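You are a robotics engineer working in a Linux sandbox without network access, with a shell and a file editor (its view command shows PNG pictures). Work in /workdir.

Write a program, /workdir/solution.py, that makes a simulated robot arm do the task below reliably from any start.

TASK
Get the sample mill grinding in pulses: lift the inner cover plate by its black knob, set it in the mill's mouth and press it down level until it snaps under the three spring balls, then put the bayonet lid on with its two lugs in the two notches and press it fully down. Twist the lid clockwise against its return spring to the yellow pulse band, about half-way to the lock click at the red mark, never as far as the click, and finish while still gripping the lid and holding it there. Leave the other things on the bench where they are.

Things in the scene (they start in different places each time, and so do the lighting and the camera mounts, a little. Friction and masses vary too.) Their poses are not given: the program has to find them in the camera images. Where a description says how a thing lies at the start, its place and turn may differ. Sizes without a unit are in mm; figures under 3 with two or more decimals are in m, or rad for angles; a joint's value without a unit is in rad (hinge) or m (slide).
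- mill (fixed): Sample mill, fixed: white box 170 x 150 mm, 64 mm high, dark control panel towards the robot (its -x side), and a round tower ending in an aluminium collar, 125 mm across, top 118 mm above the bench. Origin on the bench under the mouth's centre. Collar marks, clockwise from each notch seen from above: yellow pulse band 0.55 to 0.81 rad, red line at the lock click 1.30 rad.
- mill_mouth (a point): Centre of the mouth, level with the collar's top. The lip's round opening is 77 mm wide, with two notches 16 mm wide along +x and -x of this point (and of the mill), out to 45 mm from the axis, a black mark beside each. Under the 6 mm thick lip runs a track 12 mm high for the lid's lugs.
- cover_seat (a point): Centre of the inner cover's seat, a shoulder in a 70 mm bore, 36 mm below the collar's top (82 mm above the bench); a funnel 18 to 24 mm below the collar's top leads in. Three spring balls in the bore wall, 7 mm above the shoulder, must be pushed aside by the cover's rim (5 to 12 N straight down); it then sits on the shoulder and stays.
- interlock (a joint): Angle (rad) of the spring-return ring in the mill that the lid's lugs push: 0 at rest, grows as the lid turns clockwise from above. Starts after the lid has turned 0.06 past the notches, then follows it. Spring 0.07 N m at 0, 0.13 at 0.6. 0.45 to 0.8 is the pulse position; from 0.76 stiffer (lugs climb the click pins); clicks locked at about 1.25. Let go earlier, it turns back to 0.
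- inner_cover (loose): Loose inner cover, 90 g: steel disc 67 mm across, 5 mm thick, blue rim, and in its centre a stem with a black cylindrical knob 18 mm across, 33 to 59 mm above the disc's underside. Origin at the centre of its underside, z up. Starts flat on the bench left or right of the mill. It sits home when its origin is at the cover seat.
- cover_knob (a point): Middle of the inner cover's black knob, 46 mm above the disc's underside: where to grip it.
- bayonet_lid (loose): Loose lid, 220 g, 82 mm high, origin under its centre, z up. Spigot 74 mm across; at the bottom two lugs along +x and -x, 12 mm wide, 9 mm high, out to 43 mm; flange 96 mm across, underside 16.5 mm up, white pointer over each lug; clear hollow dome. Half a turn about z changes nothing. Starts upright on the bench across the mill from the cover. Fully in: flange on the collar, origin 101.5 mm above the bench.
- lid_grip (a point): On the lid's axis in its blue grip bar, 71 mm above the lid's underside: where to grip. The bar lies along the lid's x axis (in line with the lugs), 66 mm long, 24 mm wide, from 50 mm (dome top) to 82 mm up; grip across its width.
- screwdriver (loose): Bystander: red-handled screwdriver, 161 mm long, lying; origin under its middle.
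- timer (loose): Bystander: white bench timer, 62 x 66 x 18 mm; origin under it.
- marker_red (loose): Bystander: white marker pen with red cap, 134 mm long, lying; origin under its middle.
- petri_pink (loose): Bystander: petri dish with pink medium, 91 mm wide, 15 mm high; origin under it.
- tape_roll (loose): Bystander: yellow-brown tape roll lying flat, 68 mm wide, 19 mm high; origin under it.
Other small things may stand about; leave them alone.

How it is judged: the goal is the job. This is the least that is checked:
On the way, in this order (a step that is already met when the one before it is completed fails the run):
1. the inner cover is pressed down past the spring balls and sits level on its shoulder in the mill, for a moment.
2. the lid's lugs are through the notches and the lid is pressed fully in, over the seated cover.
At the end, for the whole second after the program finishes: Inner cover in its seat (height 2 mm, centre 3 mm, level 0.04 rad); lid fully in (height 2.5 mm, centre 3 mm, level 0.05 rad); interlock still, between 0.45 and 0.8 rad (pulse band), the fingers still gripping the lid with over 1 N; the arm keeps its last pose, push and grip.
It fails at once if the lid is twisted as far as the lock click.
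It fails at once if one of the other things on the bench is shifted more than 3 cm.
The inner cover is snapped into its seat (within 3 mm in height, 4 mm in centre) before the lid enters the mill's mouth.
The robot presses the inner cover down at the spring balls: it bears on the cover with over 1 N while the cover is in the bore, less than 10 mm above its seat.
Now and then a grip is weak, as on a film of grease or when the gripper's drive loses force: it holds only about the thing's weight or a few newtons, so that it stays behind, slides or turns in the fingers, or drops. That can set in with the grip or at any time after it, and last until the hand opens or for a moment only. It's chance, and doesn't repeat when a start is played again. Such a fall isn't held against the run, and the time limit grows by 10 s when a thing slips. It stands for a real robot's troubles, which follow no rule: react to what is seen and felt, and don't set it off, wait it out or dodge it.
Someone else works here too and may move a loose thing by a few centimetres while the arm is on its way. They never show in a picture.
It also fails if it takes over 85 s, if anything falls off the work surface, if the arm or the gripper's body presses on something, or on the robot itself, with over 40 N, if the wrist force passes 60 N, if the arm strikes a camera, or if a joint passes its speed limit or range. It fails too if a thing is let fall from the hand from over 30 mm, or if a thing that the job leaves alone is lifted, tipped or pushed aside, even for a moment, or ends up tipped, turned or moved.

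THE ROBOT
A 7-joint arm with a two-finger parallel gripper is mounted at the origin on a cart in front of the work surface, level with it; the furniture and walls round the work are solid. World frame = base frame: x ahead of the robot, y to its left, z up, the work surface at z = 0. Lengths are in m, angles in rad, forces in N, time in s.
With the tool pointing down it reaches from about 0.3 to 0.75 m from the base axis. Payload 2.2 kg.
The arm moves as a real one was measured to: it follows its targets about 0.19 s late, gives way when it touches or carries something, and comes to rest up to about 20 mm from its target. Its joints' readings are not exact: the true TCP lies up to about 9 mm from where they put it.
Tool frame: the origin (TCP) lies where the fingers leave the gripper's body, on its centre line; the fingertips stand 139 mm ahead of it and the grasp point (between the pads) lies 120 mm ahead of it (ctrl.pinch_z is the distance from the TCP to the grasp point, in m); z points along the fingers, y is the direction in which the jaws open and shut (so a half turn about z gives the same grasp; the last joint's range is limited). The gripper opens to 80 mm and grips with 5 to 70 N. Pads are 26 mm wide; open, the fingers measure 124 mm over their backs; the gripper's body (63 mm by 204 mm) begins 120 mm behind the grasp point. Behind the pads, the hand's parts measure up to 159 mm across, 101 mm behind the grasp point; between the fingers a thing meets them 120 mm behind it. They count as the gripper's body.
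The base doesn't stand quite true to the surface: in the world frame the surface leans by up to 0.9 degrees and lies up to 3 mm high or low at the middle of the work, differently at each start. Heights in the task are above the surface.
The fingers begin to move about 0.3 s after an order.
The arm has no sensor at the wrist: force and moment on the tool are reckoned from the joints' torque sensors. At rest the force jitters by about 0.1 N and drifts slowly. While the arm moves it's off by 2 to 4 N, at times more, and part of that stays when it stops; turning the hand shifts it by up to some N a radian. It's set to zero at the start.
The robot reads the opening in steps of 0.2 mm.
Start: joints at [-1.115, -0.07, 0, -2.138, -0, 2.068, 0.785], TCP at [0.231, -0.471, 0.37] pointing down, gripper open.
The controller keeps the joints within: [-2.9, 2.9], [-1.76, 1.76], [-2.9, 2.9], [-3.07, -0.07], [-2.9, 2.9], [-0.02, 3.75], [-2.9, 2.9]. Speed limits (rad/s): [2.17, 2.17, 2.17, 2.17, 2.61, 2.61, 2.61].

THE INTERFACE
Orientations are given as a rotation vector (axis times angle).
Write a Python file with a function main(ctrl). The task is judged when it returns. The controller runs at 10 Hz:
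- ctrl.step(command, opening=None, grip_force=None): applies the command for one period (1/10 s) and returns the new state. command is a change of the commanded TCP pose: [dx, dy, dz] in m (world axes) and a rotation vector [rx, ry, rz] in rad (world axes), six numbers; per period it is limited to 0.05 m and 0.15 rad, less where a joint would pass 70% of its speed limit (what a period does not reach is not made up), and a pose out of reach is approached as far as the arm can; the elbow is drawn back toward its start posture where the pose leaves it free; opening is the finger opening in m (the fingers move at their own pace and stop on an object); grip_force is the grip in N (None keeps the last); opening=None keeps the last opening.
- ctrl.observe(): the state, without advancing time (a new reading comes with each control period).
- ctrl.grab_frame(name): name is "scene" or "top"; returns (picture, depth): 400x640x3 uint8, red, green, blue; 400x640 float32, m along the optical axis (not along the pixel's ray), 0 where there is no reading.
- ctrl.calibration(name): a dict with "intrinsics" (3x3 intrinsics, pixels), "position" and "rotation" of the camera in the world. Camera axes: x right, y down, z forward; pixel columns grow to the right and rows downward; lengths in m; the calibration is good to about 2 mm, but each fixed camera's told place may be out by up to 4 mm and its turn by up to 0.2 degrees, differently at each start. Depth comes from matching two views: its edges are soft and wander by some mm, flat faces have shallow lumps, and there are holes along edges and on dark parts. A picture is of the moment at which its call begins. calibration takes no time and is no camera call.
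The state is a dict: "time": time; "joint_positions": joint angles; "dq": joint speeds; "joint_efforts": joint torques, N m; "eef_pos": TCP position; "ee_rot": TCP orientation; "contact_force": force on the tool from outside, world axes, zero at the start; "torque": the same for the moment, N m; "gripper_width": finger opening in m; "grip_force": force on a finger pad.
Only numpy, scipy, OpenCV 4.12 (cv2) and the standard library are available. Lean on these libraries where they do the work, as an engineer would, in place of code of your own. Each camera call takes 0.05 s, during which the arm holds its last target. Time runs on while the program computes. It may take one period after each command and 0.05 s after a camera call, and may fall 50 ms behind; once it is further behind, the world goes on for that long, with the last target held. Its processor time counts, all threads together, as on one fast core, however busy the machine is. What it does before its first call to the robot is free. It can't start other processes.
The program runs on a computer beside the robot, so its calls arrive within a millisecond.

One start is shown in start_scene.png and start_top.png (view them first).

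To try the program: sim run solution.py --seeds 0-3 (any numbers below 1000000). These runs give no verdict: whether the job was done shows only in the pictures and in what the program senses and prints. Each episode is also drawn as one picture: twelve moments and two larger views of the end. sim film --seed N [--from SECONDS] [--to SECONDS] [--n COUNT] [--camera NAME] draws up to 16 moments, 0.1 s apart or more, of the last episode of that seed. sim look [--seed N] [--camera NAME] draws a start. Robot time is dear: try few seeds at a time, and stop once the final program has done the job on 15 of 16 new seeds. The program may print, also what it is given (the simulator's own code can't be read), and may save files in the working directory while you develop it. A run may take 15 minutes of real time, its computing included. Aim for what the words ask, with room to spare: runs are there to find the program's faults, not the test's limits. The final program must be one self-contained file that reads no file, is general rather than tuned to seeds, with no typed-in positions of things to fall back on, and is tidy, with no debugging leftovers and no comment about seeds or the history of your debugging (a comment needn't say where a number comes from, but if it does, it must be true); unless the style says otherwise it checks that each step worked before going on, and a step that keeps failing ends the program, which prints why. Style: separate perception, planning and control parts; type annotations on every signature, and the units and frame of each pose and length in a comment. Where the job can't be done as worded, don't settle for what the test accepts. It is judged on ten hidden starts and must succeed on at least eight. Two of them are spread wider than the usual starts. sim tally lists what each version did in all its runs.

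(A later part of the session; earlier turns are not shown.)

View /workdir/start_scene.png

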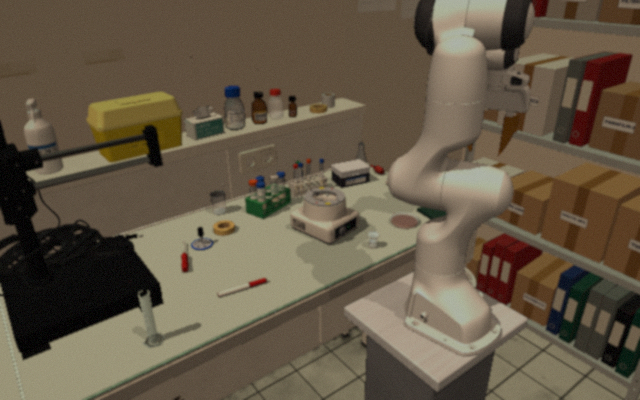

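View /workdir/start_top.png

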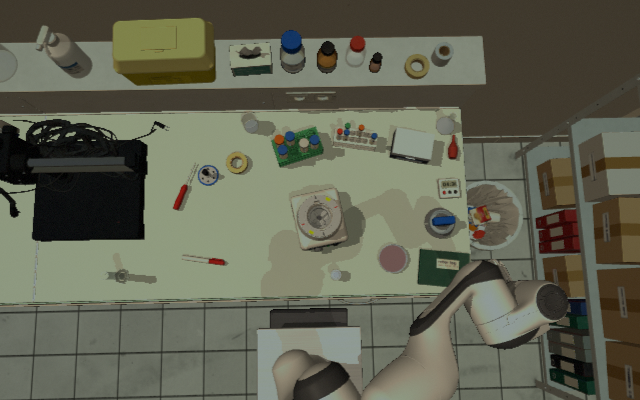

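```bash
cd /workdir; cat > off.py <<'E'
import os
os.environ['OPENBLAS_NUM_THREADS']='1'
from solution import *
import pickle,glob,sys
np.set_printoptions(suppress=True,precision=1,linewidth=200,floatmode='fixed')
def load(n):
    cal,L,FR,EV=pickle.load(open(n,'rb'));e=cal['eyes'];E=Eyes.__new__(Eyes)
    for k in('top','scene'):
        c=Camera.__new__(Camera);c.__dict__.update(e[k]);setattr(E,k,c)
    E.mill=Pose(*e['mill']);E.to_scene=e['to_scene'];E.along,E.across,E.fall=E.scene.view_axes(E.mill.position+COLLAR_Z*UP)
    F=[]
    for t,nm,rgb,d in FR:
        a=np.ones((400,640,3),'f4');b=np.zeros((400,640),'f4');a[60:330,100:540]=rgb;b[60:330,100:540]=d;F.append(Frame(a,b))
    return E,L,F,EV
if __name__=='__main__':
  rows=[]
  for n in sys.argv[1:]:
    E,L,F,EV=load(f'data/r{n}.pkl');ims=[]
    fs=[F[e[3]-1] for e in EV if e[1]=='off_axis'][:5]+[F[3]]
    for f in fs:
        u,v,_=E.scene.project(E.mill.position+E.to_scene+.165*UP);u,v=int(u),int(v)
        ims.append(f.rgb[v-32:v+26,u-25:u+25]*230)
    rows.append(np.hstack(ims+[ims[0]*0]*(6-len(ims))))
  cv2.imwrite('a.png',cv2.resize(np.clip(np.vstack(rows),0,255).astype('u1')[...,::-1],None,fx=6,fy=6,interpolation=cv2.INTER_CUBIC))
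E
python3 off.py 1916 2449 8273 7947; python3 tr.py 2449 11.8 13.5 21 23.5 28.5 31.5;python3 tr.py 1916 3 4.2 12 15.5 28 35
```

View /workdir/a.png

```text
11.8 [ 473.1 -336.2   54.3] e [-0.3  0.1  0.6] tilt [-0.2 -0.4] yaw -0.286 F [0.5 0.3 0.6] T [-9.6 10.9  3.4] w 50.1 g 0.0 trim [ 0.1 -0.1 -1.4]
11.9 [ 472.8 -336.1   53.9] e [-0.5  0.2  0.2] tilt [-0.8 -0.1] yaw -0.286 F [0.6 0.1 0.6] T [-8.7 10.6  3.6] w 50.1 g 0.0 trim [ 0.1 -0.1 -1.4]
12.0 [ 472.8 -336.2   53.9] e [-0.5  0.1  0.2] tilt [-0.8 -0.1] yaw -0.286 F [0.7 0.2 0.8] T [-9.6 10.6  5.0] w 50.1 g 0.0 trim [ 0.1 -0.1 -1.4]
12.1 [ 472.8 -336.2   53.9] e [-0.5  0.1  0.2] tilt [-0.8 -0.1] yaw -0.286 F [0.8 0.1 0.7] T [-8.4 10.3  5.7] w 50.1 g 0.0 trim [ 0.1 -0.1 -1.4]
12.2 [ 472.8 -336.2   53.9] e [-0.5  0.1  0.2] tilt [-0.8 -0.1] yaw -0.286 F [0.6 0.2 0.6] T [-9.1 10.2  4.8] w 50.1 g 0.0 trim [ 0.1 -0.1 -1.4]
12.3 [ 472.7 -336.3   53.9] e [-0.6  0.0  0.2] tilt [-0.8 -0.1] yaw -0.286 F [0.8 0.2 0.7] T [-8.9  9.9  5.9] w 43.7 g 0.0 trim [ 0.1 -0.1 -1.4]
12.4 [ 472.7 -336.4   53.9] e [-0.6 -0.1  0.2] tilt [-0.9 -0.2] yaw -0.286 F [0.9 0.0 0.7] T [-9.1  9.5  5.4] w 34.3 g 0.0 trim [ 0.1 -0.1 -1.4]
12.5 [ 472.6 -336.4   53.9] e [-0.7 -0.1  0.2] tilt [-0.9 -0.2] yaw -0.287 F [ 0.9 -0.1  0.6] T [-7.8 11.0  5.9] w 24.4 g 0.0 trim [ 0.1 -0.1 -1.4]
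12.6 [ 472.5 -336.6   53.9] e [-0.8 -0.3  0.2] tilt [-1.0 -0.3] yaw -0.287 F [ 0.6 -0.4  0.9] T [-25.0  17.8   6.7] w 14.6 g 46.0 trim [ 0.1 -0.1 -1.4]
12.7 [ 472.5 -336.7   53.9] e [-0.8 -0.4  0.2] tilt [-1.0 -0.4] yaw -0.287 F [ 0.7 -0.1  1.9] T [-8.1 12.9  4.7] w 14.6 g 50.0 trim [ 0.1 -0.1 -1.4]
12.8 [ 472.5 -336.6   53.9] e [-0.8 -0.3  0.2] tilt [-1.0 -0.4] yaw -0.286 F [0.9 0.1 0.5] T [-9.1  6.9  5.0] w 14.8 g 15.7 trim [ 0.1 -0.1 -1.4]
12.9 [ 472.5 -336.6   53.9] e [-0.8 -0.3  0.2] tilt [-1.0 -0.4] yaw -0.286 F [ 0.7 -0.0  0.7] T [-9.7  8.1  5.6] w 15.3 g 11.7 trim [ 0.1 -0.1 -1.4]
13.0 [ 472.5 -336.6   53.9] e [-0.8 -0.3  0.2] tilt [-1.0 -0.4] yaw -0.286 F [ 0.8 -0.1  0.6] T [-7.0  8.2  4.3] w 15.3 g 11.6 trim [ 0.1 -0.1 -1.4]
13.1 [ 472.5 -336.6   53.9] e [-0.8 -0.3  0.2] tilt [-1.1 -0.4] yaw -0.286 F [0.6 0.0 0.7] T [-7.1  9.1  4.7] w 15.3 g 11.6 trim [ 0.1 -0.1 -1.4]
13.2 [ 472.5 -336.6   53.9] e [-0.8 -0.3  0.2] tilt [-1.1 -0.5] yaw -0.286 F [ 0.6 -0.0  0.8] T [-7.8  7.0  4.4] w 21.4 g 0.0 trim [ 0.1 -0.1 -1.4]
13.3 [ 472.4 -336.7   53.9] e [-0.9 -0.4  0.2] tilt [-1.2 -0.7] yaw -0.286 F [ 0.5 -0.0  0.8] T [-9.1 10.1  4.3] w 31.0 g 0.0 trim [ 0.1 -0.1 -1.4]
13.4 [ 472.3 -336.8   53.9] e [-1.0 -0.5  0.2] tilt [-1.3 -0.8] yaw -0.286 F [ 0.5 -0.2  0.8] T [-7.4  8.9  3.8] w 35.5 g 0.0 trim [ 0.1 -0.1 -1.4]
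13.5 [ 472.3 -336.9   53.9] e [-1.0 -0.6 -2.6] tilt [-1.4 -0.8] yaw -0.286 F [ 0.4 -0.2  0.8] T [-8.0  9.2  3.0] w 36.0 g 0.0 trim [ 0.2 -0.0 -1.4]

21.1 [ 475.0 -334.4   53.8] e [0.2 0.2 0.1] tilt [0.7 1.1] yaw -0.287 F [ 0.2  1.2 -1.0] T [ 0.2  1.5 -2.0] w 50.1 g 0.0 trim [ 0.4 -0.8 -1.7]
21.1 [ 474.9 -334.5   53.8] e [0.2 0.1 0.1] tilt [0.5 0.9] yaw -0.287 F [ 0.1  1.0 -1.1] T [-1.1  3.5 -2.3] w 50.1 g 0.0 trim [ 0.4 -0.8 -1.7]
21.2 [ 474.8 -334.6   53.8] e [0.1 0.0 0.1] tilt [0.2 0.5] yaw -0.287 F [ 0.1  1.1 -1.0] T [-1.8  3.5 -3.1] w 50.1 g 0.0 trim [ 0.4 -0.8 -1.7]
21.4 [ 474.9 -334.6   53.8] e [0.1 0.0 0.1] tilt [0.2 0.5] yaw -0.287 F [ 0.1  1.1 -0.9] T [-1.2  1.9 -3.9] w 43.7 g 0.0 trim [ 0.4 -0.8 -1.7]
21.4 [ 474.9 -334.6   53.8] e [0.1 0.0 0.1] tilt [0.2 0.5] yaw -0.287 F [ 0.0  1.1 -1.1] T [-0.2  2.9 -2.7] w 34.3 g 0.0 trim [ 0.4 -0.8 -1.7]
21.6 [ 474.9 -334.6   53.8] e [0.1 0.0 0.1] tilt [0.2 0.5] yaw -0.287 F [ 0.1  1.2 -1.0] T [ 0.5  2.4 -2.4] w 24.4 g 0.0 trim [ 0.4 -0.8 -1.7]
21.6 [ 474.8 -334.6   53.8] e [ 0.1 -0.0  0.1] tilt [0.2 0.5] yaw -0.287 F [ 0.2  1.0 -1.1] T [-4.1  3.1 -2.9] w 14.6 g 22.2 trim [ 0.4 -0.8 -1.7]
21.8 [ 474.8 -334.6   53.8] e [ 0.1 -0.0  0.1] tilt [0.2 0.5] yaw -0.287 F [-0.0  1.1 -0.9] T [-3.1  3.5 -3.4] w 12.0 g 50.0 trim [ 0.4 -0.8 -1.7]
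21.9 [ 474.8 -334.6   53.8] e [ 0.1 -0.0  0.1] tilt [0.2 0.5] yaw -0.287 F [ 0.1  1.0 -0.9] T [-3.1  2.9 -2.0] w 12.0 g 50.0 trim [ 0.4 -0.8 -1.7]
21.9 [ 474.8 -334.6   53.8] e [ 0.1 -0.0  0.1] tilt [0.2 0.5] yaw -0.287 F [ 0.2  1.1 -1.0] T [-4.8  4.5 -2.6] w 12.0 g 50.0 trim [ 0.4 -0.8 -1.7]
22.1 [ 474.8 -334.6   53.8] e [ 0.1 -0.1 -0.1] tilt [0.2 0.5] yaw -0.287 F [ 0.3  1.0 -1.3] T [ 1.5  2.7 -1.8] w 15.3 g 11.0 trim [ 0.4 -0.8 -1.7]
22.1 [ 474.8 -334.6   53.8] e [ 0.0 -0.2 -0.7] tilt [0.2 0.5] yaw -0.287 F [ 0.2  1.1 -1.3] T [ 1.9  1.8 -1.8] w 15.5 g 10.6 trim [ 0.4 -0.8 -1.7]
22.2 [ 474.9 -334.7   54.0] e [ 0.0 -0.9 -2.9] tilt [0.5 0.3] yaw -0.287 F [ 0.2  1.1 -1.8] T [-0.8  3.9 -1.8] w 15.5 g 10.6 trim [ 0.4 -0.8 -1.7]
22.4 [ 475.4 -334.9   55.1] e [ 0.3 -2.6 -7.4] tilt [ 2.0 -1.0] yaw -0.286 F [ 0.0  0.9 -2.3] T [-0.1  4.7 -2.5] w 15.5 g 10.6 trim [ 0.4 -0.8 -1.7]
22.4 [ 476.2 -334.7   58.6] e [  0.8  -4.9 -13.7] tilt [ 3.4 -2.6] yaw -0.285 F [-0.2 -0.5 -2.8] T [3.5 0.9 0.0] w 15.5 g 10.6 trim [ 0.4 -0.8 -1.7]
22.6 [ 476.9 -333.0   66.1] e [  1.0  -6.5 -19.3] tilt [ 2.8 -2.6] yaw -0.283 F [ 0.2 -0.9 -3.4] T [7.2 2.1 3.1] w 15.5 g 10.6 trim [ 0.4 -0.8 -1.7]
22.6 [ 477.9 -330.0   78.5] e [  1.5  -7.2 -21.5] tilt [ 1.7 -2.8] yaw -0.282 F [-0.8  0.1 -2.5] T [ 0.8 -0.3 -6.1] w 15.5 g 10.6 trim [ 0.4 -0.8 -1.7]
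22.8 [ 479.0 -326.2   94.9] e [  2.2  -7.2 -20.4] tilt [ 1.5 -3.9] yaw -0.282 F [ 0.4 -0.5 -0.6] T [-4.6  7.6  3.1] w 15.5 g 10.6 trim [ 0.4 -0.8 -1.7]
22.9 [ 479.8 -322.1  112.8] e [  2.4  -7.1 -17.9] tilt [ 2.3 -5.8] yaw -0.282 F [-0.0  1.2 -1.8] T [ 0.0 -0.6 -5.7] w 15.5 g 10.6 trim [ 0.4 -0.8 -1.7]
22.9 [ 479.7 -318.1  130.2] e [  1.8  -7.0 -15.9] tilt [ 2.9 -7.5] yaw -0.282 F [ 0.9  1.0 -0.5] T [-6.4  6.9  2.5] w 15.5 g 10.6 trim [ 0.4 -0.8 -1.7]
23.1 [ 479.0 -313.9  146.2] e [  0.5  -7.0 -15.1] tilt [ 2.8 -8.7] yaw -0.283 F [-0.7  0.5 -0.1] T [-8.2  2.8 -7.2] w 15.5 g 10.6 trim [ 0.4 -0.8 -1.7]
23.1 [ 478.0 -309.7  161.0] e [ -1.2  -7.6 -15.1] tilt [ 1.2 -8.7] yaw -0.283 F [-0.9  0.0 -0.0] T [-5.9  9.4 -4.7] w 15.5 g 10.6 trim [ 0.4 -0.8 -1.7]
23.2 [ 478.2 -305.7  175.2] e [ -1.9 -10.8 -14.2] tilt [-0.2 -8.7] yaw -0.283 F [-0.3  1.2 -0.5] T [-12.4   6.5  -5.1] w 15.5 g 10.6 trim [ 0.4 -0.8 -1.7]
23.4 [ 479.4 -300.7  188.6] e [ -2.3 -17.8 -10.9] tilt [-0.1 -9.4] yaw -0.284 F [-0.6  0.8 -0.8] T [-15.7   3.6  -9.2] w 15.5 g 10.6 trim [ 0.4 -0.8 -1.7]
23.4 [ 481.4 -291.8  200.2] e [ -2.7 -27.0  -5.6] tilt [  1.6 -10.8] yaw -0.285 F [-0.9 -1.4 -0.3] T [-17.1   6.7  -3.8] w 15.5 g 10.6 trim [ 0.4 -0.8 -1.7]

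28.5 [514.0  -0.1 162.6] e [-0.0  0.6  2.0] tilt [0.1 1.5] yaw -0.287 F [ 0.6 -0.1 -0.5] T [-5.1  7.5  3.7] w 15.5 g 10.6 trim [ 1.5  2.1 -2.5]
28.6 [514.1  -0.0 161.0] e [-0.0  0.6  1.2] tilt [0.1 1.7] yaw -0.287 F [ 0.7 -0.1 -0.6] T [-5.6  6.9  5.7] w 15.5 g 10.6 trim [ 1.5  2.1 -2.5]
28.7 [514.0   0.0 159.7] e [-0.0  0.7  1.4] tilt [-0.3  1.8] yaw -0.287 F [ 1.2 -0.8 -0.0] T [-6.6 11.9 11.3] w 15.5 g 10.6 trim [ 1.5  2.1 -2.5]
28.8 [514.1   0.1 158.7] e [0.0 0.8 2.6] tilt [-0.1  1.9] yaw -0.287 F [ 1.4 -0.7  0.4] T [-9.1 12.7 12.3] w 15.5 g 10.6 trim [ 1.5  2.1 -2.5]
28.9 [514.2   0.2 157.2] e [0.1 0.9 3.3] tilt [0.5 2.0] yaw -0.287 F [ 1.3 -0.0  0.5] T [-10.5  13.5  10.0] w 15.5 g 10.6 trim [ 1.5  2.1 -2.5]
29.0 [514.2   0.3 155.1] e [0.1 0.9 3.3] tilt [0.7 2.1] yaw -0.287 F [ 1.2  0.1 -0.1] T [-9.5 10.8  8.1] w 15.5 g 10.6 trim [ 1.5  2.1 -2.5]
29.1 [514.0   0.3 152.6] e [-0.0  1.0  3.0] tilt [0.3 2.3] yaw -0.287 F [ 1.3 -0.4 -0.2] T [-6.3 10.5  9.8] w 15.5 g 10.6 trim [ 1.5  2.1 -2.5]
29.2 [514.0   0.3 150.2] e [-0.0  1.0  2.9] tilt [0.1 2.5] yaw -0.287 F [ 1.0 -1.1  0.1] T [-15.2   7.8   9.8] w 15.5 g 10.6 trim [ 1.5  2.1 -2.5]
29.3 [514.1   0.2 148.0] e [0.0 0.8 2.8] tilt [0.1 2.6] yaw -0.288 F [ 0.5 -1.1  0.1] T [-14.3  -2.5   3.7] w 15.5 g 10.6 trim [ 1.5  2.1 -2.5]
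29.4 [515.1   0.0 146.4] e [1.0 0.7 3.5] tilt [2.7 2.7] yaw -0.288 F [ 0.3 -0.4  0.6] T [-22.5  -9.4  -1.7] w 15.5 g 10.6 trim [ 1.5  2.1 -2.5]
29.5 [515.8  -0.4 145.1] e [1.6 0.2 4.3] tilt [4.5 2.7] yaw -0.289 F [ 0.2 -1.2  1.5] T [-33.8  -9.7  -1.6] w 15.5 g 10.6 trim [ 1.5  2.1 -2.5]
29.6 [516.3  -0.8 143.7] e [ 1.4 -0.3  5.1] tilt [5.3 2.8] yaw -0.290 F [-0.5 -0.7  2.1] T [-29.9   0.4  -3.7] w 15.5 g 10.6 trim [ 1.5  2.1 -2.5]
29.7 [516.1  -0.8 142.3] e [ 0.8 -0.3  5.1] tilt [4.0 2.9] yaw -0.290 F [-0.0 -0.9  1.8] T [-31.6   8.0   0.1] w 15.5 g 10.6 trim [ 1.5  2.1 -2.5]
29.8 [515.8  -0.8 140.6] e [ 0.5 -0.2  4.8] tilt [2.0 3.0] yaw -0.290 F [-0.6 -1.1  2.1] T [-31.6   7.4  -2.6] w 15.5 g 10.6 trim [ 1.5  2.1 -2.5]
29.9 [516.3  -1.0 139.2] e [ 1.0 -0.4  5.0] tilt [2.4 2.6] yaw -0.290 F [-0.9 -1.5  3.3] T [-42.8  -3.2  -6.8] w 12.0 g 50.0 trim [ 1.5  2.1 -2.5]
30.0 [516.8  -1.5 138.5] e [ 1.4 -0.9  5.8] tilt [3.6 2.0] yaw -0.290 F [-1.6 -1.2  5.1] T [-30.4  16.9  -6.0] w 12.0 g 50.0 trim [ 1.5  2.1 -2.5]
30.1 [516.9  -1.2 138.0] e [ 0.9 -0.3  6.0] tilt [3.8 2.0] yaw -0.289 F [-1.1 -1.3  5.0] T [-36.4  12.1  -4.7] w 12.0 g 50.0 trim [ 1.5  2.1 -2.5]
30.2 [516.8  -1.0 136.9] e [ 0.8 -0.0  5.4] tilt [3.0 2.0] yaw -0.289 F [-0.7 -0.8  4.1] T [-30.2   5.9  -7.0] w 12.0 g 50.0 trim [ 1.5  2.1 -2.5]
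30.3 [515.9  -0.7 133.5] e [-0.0  0.3  3.1] tilt [-0.7  2.3] yaw -0.288 F [0.4 0.2 0.6] T [ -5.4 -24.0  -9.0] w 12.0 g 50.0 trim [ 1.5  2.1 -2.5]
30.4 [515.9  -0.5 130.5] e [-0.0  0.5  3.4] tilt [-1.6  2.1] yaw -0.287 F [-2.2  0.1  9.5] T [-23.5  61.1  -3.2] w 12.0 g 50.0 trim [ 1.5  2.1 -2.5]
30.5 [515.9  -0.5 130.5] e [0.0 0.5 6.5] tilt [-1.4  2.0] yaw -0.287 F [-2.6 -0.0 10.3] T [-24.3  73.5  -4.1] w 12.0 g 50.0 trim [ 1.5  2.1 -2.5]
30.6 [516.0  -0.5 130.5] e [0.0 0.5 6.5] tilt [-1.3  1.9] yaw -0.287 F [-3.0  0.1 11.1] T [-20.8  84.5  -4.1] w 12.0 g 50.0 trim [ 1.5  2.1 -2.5]
30.7 [515.9  -0.5 130.4] e [-0.0  0.5  6.5] tilt [-1.3  1.8] yaw -0.287 F [-2.9  0.1 11.5] T [-18.6  76.3  -4.7] w 12.0 g 50.0 trim [ 1.5  2.1 -2.5]
30.8 [515.9  -0.5 130.4] e [-0.0  0.5  6.4] tilt [-1.3  1.7] yaw -0.287 F [-2.8  0.1 13.1] T [-16.5  77.3  -4.3] w 12.0 g 50.0 trim [ 1.5  2.1 -2.5]
30.9 [515.9  -0.5 130.3] e [-0.1  0.5  6.4] tilt [-1.2  1.7] yaw -0.287 F [-2.9 -0.2 14.8] T [-15.8  81.3  -3.7] w 12.0 g 50.0 trim [ 1.5  2.1 -2.5]
31.0 [515.8  -0.5 130.2] e [-0.1  0.5  6.4] tilt [-1.1  1.6] yaw -0.287 F [-3.0 -0.1 16.3] T [-14.9  84.0  -3.2] w 12.0 g 50.0 trim [ 1.5  2.1 -2.5]
31.1 [515.8  -0.5 130.1] e [-0.1  0.5  6.4] tilt [-1.1  1.5] yaw -0.287 F [-3.1 -0.1 17.8] T [-14.5  86.8  -2.9] w 12.0 g 50.0 trim [ 1.5  2.1 -2.5]
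31.2 [515.8  -0.5 130.1] e [-0.2  0.5  6.4] tilt [-1.0  1.5] yaw -0.287 F [-3.2 -0.2 19.3] T [-13.3  90.3  -3.6] w 12.0 g 50.0 trim [ 1.5  2.1 -2.5]
31.3 [515.8  -0.5 130.1] e [ 0.0  0.0 -0.0] tilt [-0.7  1.4] yaw -0.287 F [-3.4 -0.2 19.8] T [-14.5 103.0  -2.4] w 12.0 g 50.0 trim [ 1.5  2.1 -2.5]
31.4 [516.1  -0.4 130.8] e [0.3 0.0 0.7] tilt [0.7 1.1] yaw -0.287 F [-1.0 -0.0  2.4] T [-33.3  36.6  -1.5] w 12.0 g 50.0 trim [ 1.5  2.1 -2.5]
31.5 [516.1  -0.4 130.8] e [0.3 0.0 0.7] tilt [0.7 0.9] yaw -0.286 F [-0.4 -0.1  2.8] T [-25.8  16.5  -0.9] w 12.0 g 50.0 trim [ 1.5  2.1 -2.5]

3.0 [ 562.6 -356.4  134.2] e [-8.5  1.0 14.8] tilt [-2.4  5.3] yaw 0.314 F [2.0 8.1 0.7] T [17.1 -9.0 67.4] w 50.1 g 0.0 trim [ 0.4  0.1 -0.0]
3.1 [ 567.5 -356.0  121.0] e [-7.2  0.3 10.3] tilt [-3.9  5.6] yaw 0.313 F [ 2.1  8.7 -0.1] T [16.1 -5.1 73.6] w 50.1 g 0.0 trim [ 0.4  0.1 -0.0]
3.2 [ 572.5 -355.0  110.2] e [-4.3  0.5  4.5] tilt [-4.5  5.1] yaw 0.312 F [ 2.9  7.9 -0.7] T [14.6 -4.6 65.0] w 50.1 g 0.0 trim [ 0.4  0.1 -0.0]
3.4 [ 576.1 -353.9  103.2] e [-1.4  1.4 -0.5] tilt [-4.9  3.7] yaw 0.313 F [ 1.5  7.7 -0.5] T [15.7 -7.3 65.1] w 50.1 g 0.0 trim [0.5 0.1 0.0]
3.5 [ 577.7 -353.2  101.2] e [-0.1  2.1 -2.0] tilt [-3.1  2.4] yaw 0.315 F [1.1 8.8 0.4] T [22.4 -5.3 68.1] w 50.1 g 0.0 trim [ 0.5 -0.0  0.3]
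3.5 [ 577.3 -354.5  102.3] e [-0.5  0.7 -0.7] tilt [-2.2  0.5] yaw 0.314 F [ 2.3  9.2 -0.3] T [20.7 -0.6 74.9] w 50.1 g 0.0 trim [ 0.5 -0.2  0.5]
3.6 [ 576.7 -356.5  103.7] e [-1.2 -1.3  0.7] tilt [-1.4 -2.2] yaw 0.311 F [ 1.8  8.7 -0.4] T [17.0  4.8 72.1] w 50.1 g 0.0 trim [ 0.5 -0.3  0.6]
3.8 [ 576.7 -357.8  104.3] e [-1.1 -2.6  1.3] tilt [-1.4 -4.8] yaw 0.310 F [ 2.3  8.9 -1.1] T [16.9  5.7 76.4] w 50.1 g 0.0 trim [ 0.6 -0.2  0.5]
3.9 [ 576.7 -357.7  104.1] e [-1.1 -2.5  1.1] tilt [-2.9 -6.7] yaw 0.311 F [ 1.9  9.3 -1.3] T [16.6 10.8 77.5] w 50.1 g 0.0 trim [0.7 0.0 0.4]
4.0 [ 577.7 -356.0  104.0] e [-0.2 -0.7  1.0] tilt [-2.2 -4.7] yaw 0.313 F [ 2.1  9.0 -0.3] T [20.5  1.6 74.9] w 50.1 g 0.0 trim [0.8 0.2 0.3]
4.0 [ 578.6 -354.1  103.8] e [0.8 1.2 0.8] tilt [0.2 0.5] yaw 0.314 F [ 1.4  9.3 -0.7] T [25.1  2.8 73.1] w 50.1 g 0.0 trim [0.8 0.2 0.2]

12.1 [503.2 -30.4 207.0] e [-0.0 -1.7  0.2] tilt [-0.0 -3.0] yaw 0.314 F [ 2.5  6.3 -1.3] T [13.3 -1.2 52.3] w 14.6 g 50.0 trim [ 0.6  1.1 -1.5]
12.2 [503.3 -29.7 207.0] e [ 0.0 -1.0  0.3] tilt [ 0.1 -2.7] yaw 0.315 F [ 2.6  6.3 -1.2] T [13.8 -2.1 51.0] w 14.6 g 50.0 trim [ 0.6  1.2 -1.5]
12.4 [503.3 -29.8 207.1] e [ 0.1 -0.9  1.1] tilt [ 0.2 -2.0] yaw 0.315 F [ 2.5  6.1 -1.2] T [12.0 -1.4 51.2] w 14.6 g 50.0 trim [ 0.6  1.3 -1.5]
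12.5 [503.1 -30.0 206.8] e [ 0.1 -0.7  3.1] tilt [ 0.0 -1.9] yaw 0.314 F [ 2.5  6.5 -0.7] T [11.8 -5.7 53.8] w 14.6 g 50.0 trim [ 0.6  1.3 -1.6]
12.6 [502.8 -30.4 205.6] e [ 0.0 -0.4  5.0] tilt [ 0.9 -1.6] yaw 0.313 F [2.2 6.9 0.1] T [13.0 -9.6 57.8] w 14.6 g 50.0 trim [ 0.6  1.4 -1.6]
12.7 [502.3 -30.7 202.9] e [-0.2  0.0  6.1] tilt [ 1.6 -1.2] yaw 0.313 F [1.9 7.5 0.5] T [ 15.5 -10.6  61.7] w 14.6 g 50.0 trim [ 0.6  1.5 -1.8]
12.8 [501.8 -30.9 198.9] e [-0.4  0.6  6.1] tilt [ 1.7 -0.5] yaw 0.312 F [ 1.2  7.5 -0.0] T [15.2 -4.8 62.7] w 14.6 g 50.0 trim [ 0.7  1.6 -2.1]
12.9 [501.4 -31.0 194.1] e [-0.5  1.3  5.1] tilt [1.2 0.4] yaw 0.312 F [ 2.4  7.9 -0.6] T [16.7 -5.8 64.7] w 14.6 g 50.0 trim [ 0.8  1.6 -2.3]
13.0 [501.2 -31.3 189.3] e [-0.5  1.6  3.5] tilt [0.3 1.5] yaw 0.311 F [ 2.3  6.7 -0.4] T [13.5 -8.9 55.5] w 14.6 g 50.0 trim [ 0.9  1.5 -2.4]
13.1 [501.2 -31.9 185.5] e [-0.3  1.4  1.9] tilt [-1.3  2.6] yaw 0.310 F [ 1.9  7.3 -0.5] T [14.5 -6.4 61.3] w 14.6 g 50.0 trim [ 1.0  1.5 -2.4]
13.2 [501.6 -32.6 183.1] e [0.2 0.9 0.3] tilt [-2.4  3.4] yaw 0.310 F [ 1.4  6.9 -0.4] T [13.2 -8.6 59.2] w 14.6 g 50.0 trim [ 1.0  1.4 -2.4]
13.3 [502.0 -33.1 182.4] e [ 0.6  0.3 -0.3] tilt [-0.7  3.6] yaw 0.310 F [1.7 7.5 0.2] T [ 12.9 -11.3  63.3] w 14.6 g 50.0 trim [ 0.9  1.4 -2.3]
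13.4 [502.1 -33.1 182.2] e [ 0.7  0.4 -0.6] tilt [0.5 3.6] yaw 0.310 F [1.6 7.2 0.1] T [13.8 -5.9 61.1] w 14.6 g 50.0 trim [ 0.9  1.4 -2.3]
13.5 [502.2 -32.7 182.3] e [ 0.7  0.8 -0.5] tilt [0.7 3.7] yaw 0.311 F [1.9 7.6 0.4] T [ 13.7 -12.7  63.0] w 14.6 g 50.0 trim [ 0.8  1.4 -2.2]
13.6 [502.2 -32.3 182.4] e [ 0.8  1.2 -0.4] tilt [1.0 3.7] yaw 0.312 F [2.2 7.5 0.2] T [ 14.3 -11.9  61.4] w 14.6 g 50.0 trim [ 0.8  1.3 -2.2]
13.7 [502.3 -32.2 182.6] e [ 0.9  1.3 -0.2] tilt [1.3 3.7] yaw 0.312 F [ 2.1  7.5 -0.1] T [14.7 -9.2 62.2] w 14.6 g 50.0 trim [ 0.7  1.3 -2.2]
13.8 [502.3 -32.3 182.7] e [ 0.9  1.1 -0.0] tilt [1.6 3.4] yaw 0.312 F [ 2.3  7.6 -0.3] T [14.9 -8.1 62.5] w 14.6 g 50.0 trim [ 0.6  1.2 -2.1]
13.9 [502.3 -32.7 182.8] e [0.9 0.8 0.5] tilt [1.6 3.0] yaw 0.312 F [ 2.0  8.0 -0.5] T [14.9 -4.2 64.9] w 14.6 g 50.0 trim [ 0.5  1.1 -2.1]
14.0 [502.2 -32.9 182.6] e [0.7 0.5 1.5] tilt [1.3 2.7] yaw 0.312 F [ 2.3  7.9 -0.4] T [16.0 -7.2 64.9] w 14.6 g 50.0 trim [ 0.5  1.1 -2.1]
14.1 [501.5 -33.0 181.9] e [0.0 0.5 2.4] tilt [0.0 2.6] yaw 0.312 F [ 2.0  8.1 -0.3] T [15.6 -5.7 66.1] w 14.6 g 50.0 trim [ 0.4  1.0 -2.1]
14.2 [500.8 -33.0 180.6] e [-0.6  0.5  2.7] tilt [-0.2  2.3] yaw 0.312 F [ 2.6  8.2 -0.3] T [17.5 -9.6 68.0] w 14.6 g 50.0 trim [ 0.4  1.0 -2.1]
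14.3 [500.5 -33.0 179.0] e [-1.0  0.5  2.6] tilt [-0.1  2.0] yaw 0.313 F [ 1.9  8.0 -0.5] T [17.2 -5.3 65.5] w 14.6 g 50.0 trim [ 0.5  1.0 -2.1]
14.4 [500.5 -32.9 177.5] e [-0.9  0.6  2.7] tilt [-1.1  2.0] yaw 0.314 F [ 1.5  7.9 -0.4] T [15.8 -5.2 65.0] w 14.6 g 50.0 trim [ 0.6  1.0 -2.1]
14.5 [500.8 -32.9 175.9] e [-0.6  0.6  2.7] tilt [-1.8  2.2] yaw 0.314 F [ 1.3  8.2 -0.9] T [16.7 -2.8 66.2] w 14.6 g 50.0 trim [ 0.7  0.9 -2.1]
14.6 [501.5 -33.0 174.2] e [0.1 0.4 2.7] tilt [-0.8  2.0] yaw 0.314 F [ 2.0  8.5 -0.8] T [17.6 -5.8 70.6] w 14.6 g 50.0 trim [ 0.7  0.9 -2.1]
14.7 [501.6 -33.2 172.3] e [0.1 0.3 2.4] tilt [0.3 1.7] yaw 0.314 F [ 2.0  8.5 -0.6] T [17.2 -5.2 69.9] w 14.6 g 50.0 trim [ 0.7  0.9 -2.1]
14.8 [501.2 -33.3 170.5] e [-0.2  0.2  2.1] tilt [0.4 1.4] yaw 0.314 F [ 1.9  8.3 -0.6] T [16.9 -5.2 67.3] w 14.6 g 50.0 trim [ 0.7  0.9 -2.1]
14.9 [500.9 -33.2 169.0] e [-0.5  0.2  2.3] tilt [-0.3  1.4] yaw 0.315 F [ 1.6  8.9 -0.8] T [18.7 -1.9 73.3] w 14.6 g 50.0 trim [ 0.7  0.9 -2.1]
15.0 [501.1 -33.1 167.8] e [-0.4  0.3  2.6] tilt [-1.2  1.7] yaw 0.315 F [ 1.7  8.2 -0.6] T [16.9 -3.5 67.6] w 14.6 g 50.0 trim [ 0.7  0.9 -2.1]
15.1 [501.5 -33.1 166.4] e [0.1 0.3 2.8] tilt [-0.6  1.6] yaw 0.315 F [ 1.5  7.4 -0.1] T [16.1 -8.3 62.5] w 14.6 g 50.0 trim [ 0.8  0.9 -2.1]
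15.2 [501.6 -33.2 164.5] e [0.1 0.2 2.6] tilt [0.5 1.4] yaw 0.315 F [ 1.7  7.6 -0.5] T [15.9 -6.5 63.1] w 14.6 g 50.0 trim [ 0.7  0.8 -2.1]
15.3 [501.2 -33.3 162.7] e [-0.2  0.2  1.5] tilt [0.5 1.1] yaw 0.315 F [ 1.2  7.9 -1.3] T [16.1  0.4 66.1] w 14.6 g 50.0 trim [ 0.7  0.8 -2.1]
15.4 [500.9 -33.3 161.5] e [-0.5  0.2  1.7] tilt [-1.2  1.3] yaw 0.315 F [ 1.8  7.8 -1.1] T [15.5  0.4 64.2] w 14.6 g 50.0 trim [ 0.7  0.8 -2.1]
15.5 [501.1 -33.2 160.6] e [-0.3  0.2  3.0] tilt [-1.5  1.4] yaw 0.315 F [ 2.0  7.3 -0.9] T [14.6 -1.7 60.8] w 14.6 g 50.0 trim [ 0.7  0.8 -2.1]

28.1 [503.3 -34.6 233.6] e [-0.9  0.8 -1.0] tilt [-2.8  3.3] yaw 0.312 F [ 2.2  8.3 -3.0] T [14.4 -1.5 69.2] w 21.9 g 50.0 trim [ 0.7  2.2 -1.7]
28.1 [503.3 -34.6 233.6] e [-0.9  0.8 -1.0] tilt [-2.8  2.8] yaw 0.312 F [ 2.2  8.4 -3.1] T [16.4 -1.2 69.7] w 21.9 g 50.0 trim [ 0.7  2.2 -1.6]
28.4 [503.3 -34.2 233.7] e [-0.7  1.2 -0.1] tilt [-2.7  2.1] yaw 0.315 F [ 2.6  8.1 -3.3] T [16.5 -1.0 66.2] w 21.9 g 50.0 trim [ 0.8  2.1 -1.5]
28.5 [503.5 -34.2 233.7] e [-0.3  1.3  2.1] tilt [-2.1  1.8] yaw 0.315 F [ 2.4  8.0 -3.1] T [16.3 -0.9 66.0] w 21.9 g 50.0 trim [ 0.8  2.0 -1.4]
28.6 [503.7 -34.3 233.0] e [0.3 1.3 4.6] tilt [-0.5  1.5] yaw 0.315 F [ 2.9  7.8 -2.8] T [15.6 -2.6 64.9] w 21.9 g 50.0 trim [ 0.8  1.9 -1.4]
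28.7 [503.1 -34.7 230.3] e [0.3 1.0 5.7] tilt [0.5 1.1] yaw 0.314 F [ 2.6  8.1 -3.6] T [16.2  3.2 67.0] w 21.9 g 50.0 trim [ 0.8  1.8 -1.5]
28.8 [502.2 -35.2 226.1] e [-0.1  0.7  5.4] tilt [0.3 0.8] yaw 0.314 F [ 2.7  7.5 -2.9] T [14.1 -1.6 62.6] w 21.9 g 50.0 trim [ 0.9  1.8 -1.7]
28.9 [501.2 -35.8 221.0] e [-0.6  0.2  4.2] tilt [-0.7  0.3] yaw 0.314 F [ 2.7  8.7 -3.7] T [17.6  3.3 71.3] w 21.9 g 50.0 trim [ 0.9  1.7 -1.9]
29.0 [500.5 -36.4 216.2] e [-0.9 -0.2  2.6] tilt [-1.9 -0.2] yaw 0.314 F [ 3.0  8.8 -3.3] T [18.0 -1.9 74.2] w 21.9 g 50.0 trim [ 1.0  1.7 -1.9]
29.1 [500.2 -36.7 212.5] e [-0.9 -0.5  1.0] tilt [-3.1 -0.8] yaw 0.314 F [ 3.2  9.3 -3.9] T [19.2 -1.0 75.7] w 21.9 g 50.0 trim [ 1.2  1.8 -1.9]
29.2 [500.5 -36.9 210.4] e [-0.5 -0.7 -0.2] tilt [-4.2 -1.4] yaw 0.314 F [ 3.5  9.1 -3.8] T [18.4 -1.0 75.1] w 21.9 g 50.0 trim [ 1.2  1.8 -1.7]
29.3 [501.1 -36.9 210.2] e [ 0.0 -0.7 -0.4] tilt [-2.8 -1.8] yaw 0.314 F [ 2.7  9.4 -3.4] T [19.9  0.4 77.6] w 21.9 g 50.0 trim [ 1.3  1.9 -1.6]
29.4 [501.7 -37.0 210.3] e [ 0.6 -0.7 -0.3] tilt [-0.7 -2.2] yaw 0.315 F [ 2.9  9.0 -3.4] T [17.8 -9.5 74.9] w 21.9 g 50.0 trim [ 1.2  1.9 -1.6]
29.5 [501.6 -37.0 210.3] e [ 0.5 -0.8 -0.4] tilt [-0.9 -2.4] yaw 0.315 F [ 2.7  9.0 -3.2] T [18.6 -2.9 74.6] w 21.9 g 50.0 trim [ 1.1  1.9 -1.6]
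29.6 [501.4 -37.1 210.1] e [ 0.4 -0.8 -0.5] tilt [-1.1 -2.6] yaw 0.315 F [ 2.9  9.0 -3.1] T [19.1 -3.0 74.5] w 21.9 g 50.0 trim [ 1.1  2.0 -1.5]
29.7 [501.1 -37.1 209.9] e [ 0.1 -0.9 -0.7] tilt [-1.6 -2.7] yaw 0.315 F [ 2.7  8.9 -3.3] T [18.4 -1.2 72.6] w 21.9 g 50.0 trim [ 1.0  2.0 -1.5]
29.8 [501.1 -37.1 209.9] e [ 0.1 -0.9 -0.7] tilt [-1.6 -2.9] yaw 0.315 F [ 2.7  8.7 -3.3] T [19.5 -0.3 72.8] w 21.9 g 50.0 trim [ 1.0  2.1 -1.4]
29.9 [501.1 -37.1 210.0] e [ 0.1 -0.9 -0.1] tilt [-1.4 -3.1] yaw 0.315 F [ 2.8  8.8 -3.4] T [19.0 -0.1 72.2] w 21.9 g 50.0 trim [ 1.0  2.1 -1.4]
30.0 [501.2 -37.1 209.9] e [ 0.1 -0.9  0.9] tilt [-1.0 -3.2] yaw 0.315 F [ 2.8  8.7 -3.2] T [19.2 -1.8 71.6] w 21.9 g 50.0 trim [ 0.9  2.2 -1.4]
30.1 [501.1 -37.0 209.1] e [ 0.1 -0.8  1.7] tilt [ 0.1 -3.1] yaw 0.316 F [ 2.2  8.4 -2.7] T [18.4 -4.7 69.4] w 21.9 g 50.0 trim [ 0.9  2.2 -1.4]
30.2 [500.6 -36.9 207.8] e [-0.5 -0.6  1.9] tilt [ 0.0 -2.9] yaw 0.316 F [ 2.4  8.8 -3.3] T [19.7 -0.3 73.5] w 21.9 g 50.0 trim [ 0.9  2.3 -1.4]
30.3 [500.0 -36.8 206.2] e [-1.0 -0.5  2.0] tilt [-0.5 -2.7] yaw 0.316 F [ 2.2  9.1 -3.4] T [20.3  3.0 75.5] w 21.9 g 50.0 trim [ 1.0  2.3 -1.4]
30.4 [500.0 -36.7 204.8] e [-1.0 -0.5  2.2] tilt [-1.9 -2.7] yaw 0.315 F [ 2.6  9.6 -3.1] T [20.8 -1.6 79.5] w 21.9 g 50.0 trim [ 1.1  2.3 -1.4]
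30.5 [500.4 -36.8 203.3] e [-0.7 -0.5  2.3] tilt [-2.6 -2.6] yaw 0.315 F [ 3.0 10.1 -3.0] T [22.4 -2.5 83.5] w 21.9 g 50.0 trim [ 1.1  2.4 -1.4]
30.6 [501.2 -36.7 201.9] e [ 0.2 -0.5  2.4] tilt [-1.1 -2.2] yaw 0.315 F [ 2.8 10.0  0.3] T [23.3 24.9 79.1] w 21.9 g 50.0 trim [ 1.2  2.4 -1.4]
30.7 [501.6 -36.7 201.8] e [ 0.5 -0.5  4.0] tilt [ 0.2 -2.2] yaw 0.315 F [2.1 9.9 0.2] T [19.9 35.3 80.5] w 21.9 g 50.0 trim [ 1.1  2.4 -1.4]
30.8 [501.6 -36.7 201.7] e [ 0.6 -0.5  4.9] tilt [ 0.6 -2.1] yaw 0.315 F [2.0 9.9 1.4] T [21.0 44.8 80.6] w 21.9 g 50.0 trim [ 1.1  2.4 -1.4]
30.9 [501.8 -36.7 201.6] e [ 0.8 -0.5  4.9] tilt [ 1.3 -2.0] yaw 0.315 F [2.3 9.7 1.7] T [19.3 37.5 79.7] w 21.9 g 50.0 trim [ 1.0  2.4 -1.4]
31.0 [501.8 -36.7 201.6] e [ 0.1  0.0 -0.1] tilt [ 1.7 -2.1] yaw 0.315 F [2.7 9.7 2.2] T [18.7 32.1 79.8] w 21.9 g 50.0 trim [ 1.0  2.4 -1.4]
31.1 [501.9 -36.8 201.8] e [ 0.2 -0.1  0.2] tilt [ 1.7 -2.2] yaw 0.315 F [ 2.6  9.7 -1.1] T [22.6 22.6 79.8] w 21.9 g 50.0 trim [ 1.0  2.4 -1.4]
31.2 [501.9 -36.9 201.9] e [ 0.2 -0.2  0.2] tilt [ 1.7 -1.9] yaw 0.314 F [ 2.7 10.0 -1.7] T [26.4  5.1 80.1] w 21.9 g 50.0 trim [ 1.0  2.4 -1.4]
31.4 [501.9 -36.9 201.9] e [ 0.2 -0.2  0.2] tilt [ 1.7 -1.2] yaw 0.315 F [ 2.5  9.6 -1.5] T [25.1  6.7 78.0] w 21.9 g 50.0 trim [ 1.0  2.4 -1.4]
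31.6 [501.9 -36.9 201.6] e [ 0.3 -0.7 -0.0] tilt [ 1.2 -1.2] yaw 0.315 F [3.2 9.3 1.7] T [13.4 -5.1 77.6] w 21.9 g 50.0 trim [ 1.0  2.4 -1.4]
31.6 [502.0 -36.8 201.6] e [-0.5 -0.9 -0.1] tilt [ 1.2 -1.3] yaw 0.315 F [2.8 9.1 1.9] T [-1.9  0.5 80.7] w 21.9 g 50.0 trim [ 1.0  2.5 -1.4]
31.8 [502.1 -36.8 201.5] e [-1.2 -1.1 -0.1] tilt [ 1.1 -1.5] yaw 0.315 F [2.2 9.0 2.0] T [ 3.7 26.9 79.1] w 21.9 g 50.0 trim [ 1.0  2.5 -1.4]
31.9 [502.3 -36.7 201.4] e [-1.9 -1.4 -0.2] tilt [-0.4 -1.6] yaw 0.315 F [1.5 8.9 2.4] T [-7.6 39.6 80.5] w 21.9 g 50.0 trim [ 1.1  2.6 -1.4]
31.9 [502.7 -36.6 201.2] e [-1.6 -1.3 -0.4] tilt [-1.8 -1.7] yaw 0.316 F [1.5 9.1 2.0] T [-3.0 46.0 81.9] w 21.9 g 50.0 trim [ 1.2  2.7 -1.4]
32.0 [503.1 -36.4 201.0] e [-0.4 -0.9 -0.7] tilt [-2.2 -1.9] yaw 0.316 F [2.1 8.7 2.9] T [-15.4  32.3  83.0] w 21.9 g 50.0 trim [ 1.3  2.8 -1.4]
32.1 [503.0 -36.5 201.0] e [ 0.4 -0.6 -0.6] tilt [-2.1 -1.9] yaw 0.316 F [1.7 9.0 2.4] T [-2.5 37.4 80.2] w 21.9 g 50.0 trim [ 1.4  2.8 -1.4]
32.2 [502.9 -36.5 201.1] e [ 1.2 -0.4 -0.6] tilt [-1.7 -1.9] yaw 0.316 F [2.1 9.0 2.0] T [ 4.6 20.3 78.6] w 21.9 g 50.0 trim [ 1.4  2.9 -1.4]
32.4 [502.7 -36.6 201.1] e [ 1.9 -0.1 -0.5] tilt [-0.6 -1.7] yaw 0.315 F [2.4 9.2 2.1] T [ 4.2  1.8 81.2] w 21.9 g 50.0 trim [ 1.3  3.0 -1.4]
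32.5 [502.3 -36.6 201.2] e [ 2.2  0.1 -0.4] tilt [-0.4 -1.0] yaw 0.315 F [3.0 9.4 1.7] T [ 12.8 -22.7  80.8] w 21.9 g 50.0 trim [ 1.2  3.0 -1.4]
32.5 [501.8 -36.6 201.3] e [ 2.6  0.4 -0.3] tilt [-0.4 -0.4] yaw 0.315 F [2.6 9.5 1.8] T [ 24.0 -18.9  76.7] w 21.9 g 50.0 trim [ 1.1  3.0 -1.4]
32.6 [501.3 -36.5 201.4] e [ 3.0  0.7 -0.3] tilt [ 0.6 -0.5] yaw 0.315 F [2.7 9.2 2.2] T [ 16.3 -12.6  76.1] w 21.9 g 50.0 trim [ 0.9  3.0 -1.4]
32.8 [500.7 -36.6 201.5] e [ 3.3  1.0 -0.1] tilt [ 3.1 -0.5] yaw 0.315 F [2.9 9.1 2.3] T [ 19.5 -37.3  75.4] w 21.9 g 50.0 trim [ 0.7  2.9 -1.4]
32.9 [499.6 -37.0 201.7] e [3.0 0.8 0.0] tilt [ 3.1 -0.4] yaw 0.315 F [3.0 9.9 0.9] T [ 36.9 -35.2  75.9] w 21.9 g 50.0 trim [ 0.5  2.8 -1.4]
33.0 [498.6 -37.6 201.8] e [2.8 0.5 0.1] tilt [ 3.0 -0.3] yaw 0.315 F [2.5 9.2 2.2] T [ 17.6 -26.6  75.2] w 21.9 g 50.0 trim [ 0.3  2.8 -1.4]
33.0 [497.6 -37.8 201.8] e [2.7 0.6 0.2] tilt [ 2.8 -0.2] yaw 0.314 F [2.6 8.9 2.3] T [ 14.7 -31.4  73.8] w 21.9 g 50.0 trim [ 0.2  2.8 -1.4]
33.1 [496.7 -37.9 201.9] e [1.3 0.3 0.2] tilt [ 2.6 -0.1] yaw 0.315 F [2.3 8.6 1.7] T [  8.1 -30.0  74.1] w 21.9 g 50.0 trim [ 0.0  2.7 -1.4]
33.2 [496.3 -37.9 201.9] e [0.1 0.0 0.3] tilt [ 2.5 -0.2] yaw 0.315 F [2.5 8.5 2.1] T [  3.7 -36.4  73.7] w 21.9 g 50.0 trim [-0.1  2.7 -1.4]
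33.4 [496.4 -37.9 201.9] e [-0.7 -0.2  0.2] tilt [ 2.5 -0.3] yaw 0.315 F [2.1 8.5 2.2] T [  3.5 -26.8  72.3] w 21.9 g 50.0 trim [-0.2  2.6 -1.4]
33.5 [496.6 -37.8 201.8] e [-1.4 -0.4  0.2] tilt [ 2.3 -0.4] yaw 0.315 F [1.2 8.3 2.9] T [-6.0 10.2 69.8] w 21.9 g 50.0 trim [-0.2  2.6 -1.4]
33.5 [496.7 -37.8 201.8] e [-2.1 -0.7  0.2] tilt [ 1.3 -0.4] yaw 0.315 F [0.8 8.3 2.9] T [-9.8 18.4 70.0] w 21.9 g 50.0 trim [-0.1  2.6 -1.4]
33.6 [496.9 -37.8 201.8] e [-2.8 -1.0  0.2] tilt [-0.3 -0.5] yaw 0.315 F [0.1 8.0 3.1] T [-10.6  38.4  66.8] w 21.9 g 50.0 trim [ 0.0  2.7 -1.4]
33.8 [497.3 -37.7 201.8] e [-3.2 -1.1  0.1] tilt [-1.0 -0.6] yaw 0.315 F [-0.1  7.9  3.2] T [-13.5  47.6  65.7] w 21.9 g 50.0 trim [ 0.2  2.7 -1.4]
33.9 [498.1 -37.2 201.7] e [-3.3 -1.0  0.0] tilt [-0.9 -0.7] yaw 0.316 F [0.0 8.0 2.8] T [-10.4  41.8  68.5] w 21.9 g 50.0 trim [ 0.4  2.8 -1.4]
34.0 [499.1 -36.7 201.6] e [-3.1 -0.7 -0.1] tilt [-0.8 -1.0] yaw 0.316 F [-0.4  7.8  2.9] T [-8.5 48.7 66.7] w 21.9 g 50.0 trim [ 0.7  2.9 -1.4]
34.0 [500.2 -36.3 201.5] e [-2.8 -0.6 -0.2] tilt [-1.0 -1.2] yaw 0.316 F [0.5 7.6 2.4] T [ 2.8 42.9 63.7] w 21.9 g 50.0 trim [ 0.9  2.9 -1.4]
34.1 [501.2 -36.1 201.2] e [-2.7 -0.6 -0.4] tilt [-2.3 -1.3] yaw 0.316 F [0.0 8.0 2.8] T [ 5.7 61.3 65.5] w 21.9 g 50.0 trim [ 1.1  2.9 -1.4]
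34.2 [502.2 -35.8 201.1] e [-2.6 -0.7 -0.5] tilt [-2.2 -1.1] yaw 0.316 F [0.2 7.6 3.5] T [ 7.0 59.2 65.5] w 21.9 g 50.0 trim [ 1.2  2.9 -1.4]
34.4 [502.9 -35.7 201.0] e [-2.7 -0.8 -0.6] tilt [-2.1 -1.1] yaw 0.316 F [0.1 7.1 3.5] T [ 1.5 60.8 62.7] w 21.9 g 50.0 trim [ 1.4  3.0 -1.4]
34.5 [503.6 -35.5 200.9] e [-2.9 -0.9 -0.8] tilt [-2.2 -1.2] yaw 0.316 F [-0.2  7.2  3.2] T [-0.2 55.2 62.4] w 21.9 g 50.0 trim [ 1.5  3.0 -1.4]
34.5 [504.1 -34.9 199.6] e [-3.3 -0.6 -2.0] tilt [-4.3 -0.4] yaw 0.316 F [ 1.5  7.5 -0.7] T [  4.3 -41.8  65.4] w 21.9 g 50.0 trim [ 1.7  3.1 -1.4]
34.6 [505.2 -35.1 197.5] e [-2.8 -1.2 -4.2] tilt [-8.0 -0.3] yaw 0.316 F [ 1.9  6.6 -1.0] T [-23.1 -31.9  68.8] w 21.9 g 50.0 trim [ 1.9  3.1 -1.4]
34.8 [505.2 -35.3 195.4] e [ 0.0 -0.2 -1.4] tilt [-11.7  -0.3] yaw 0.315 F [ 2.9  6.1 -2.6] T [-35.8 -63.9  66.3] w 21.9 g 50.0 trim [ 1.9  3.1 -1.4]
34.9 [506.4 -35.3 195.3] e [ 1.3 -0.2 -0.2] tilt [-6.5  0.0] yaw 0.315 F [ 1.9  7.7 -2.1] T [14.3 -9.6 64.2] w 21.9 g 50.0 trim [ 1.9  3.1 -1.4]
35.0 [507.6 -34.9 194.0] e [2.2 0.2 0.6] tilt [1.3 1.2] yaw 0.313 F [ 1.8  7.2 -2.2] T [ 10.0 -12.9  61.9] w 21.9 g 50.0 trim [ 1.9  3.1 -1.4]
```

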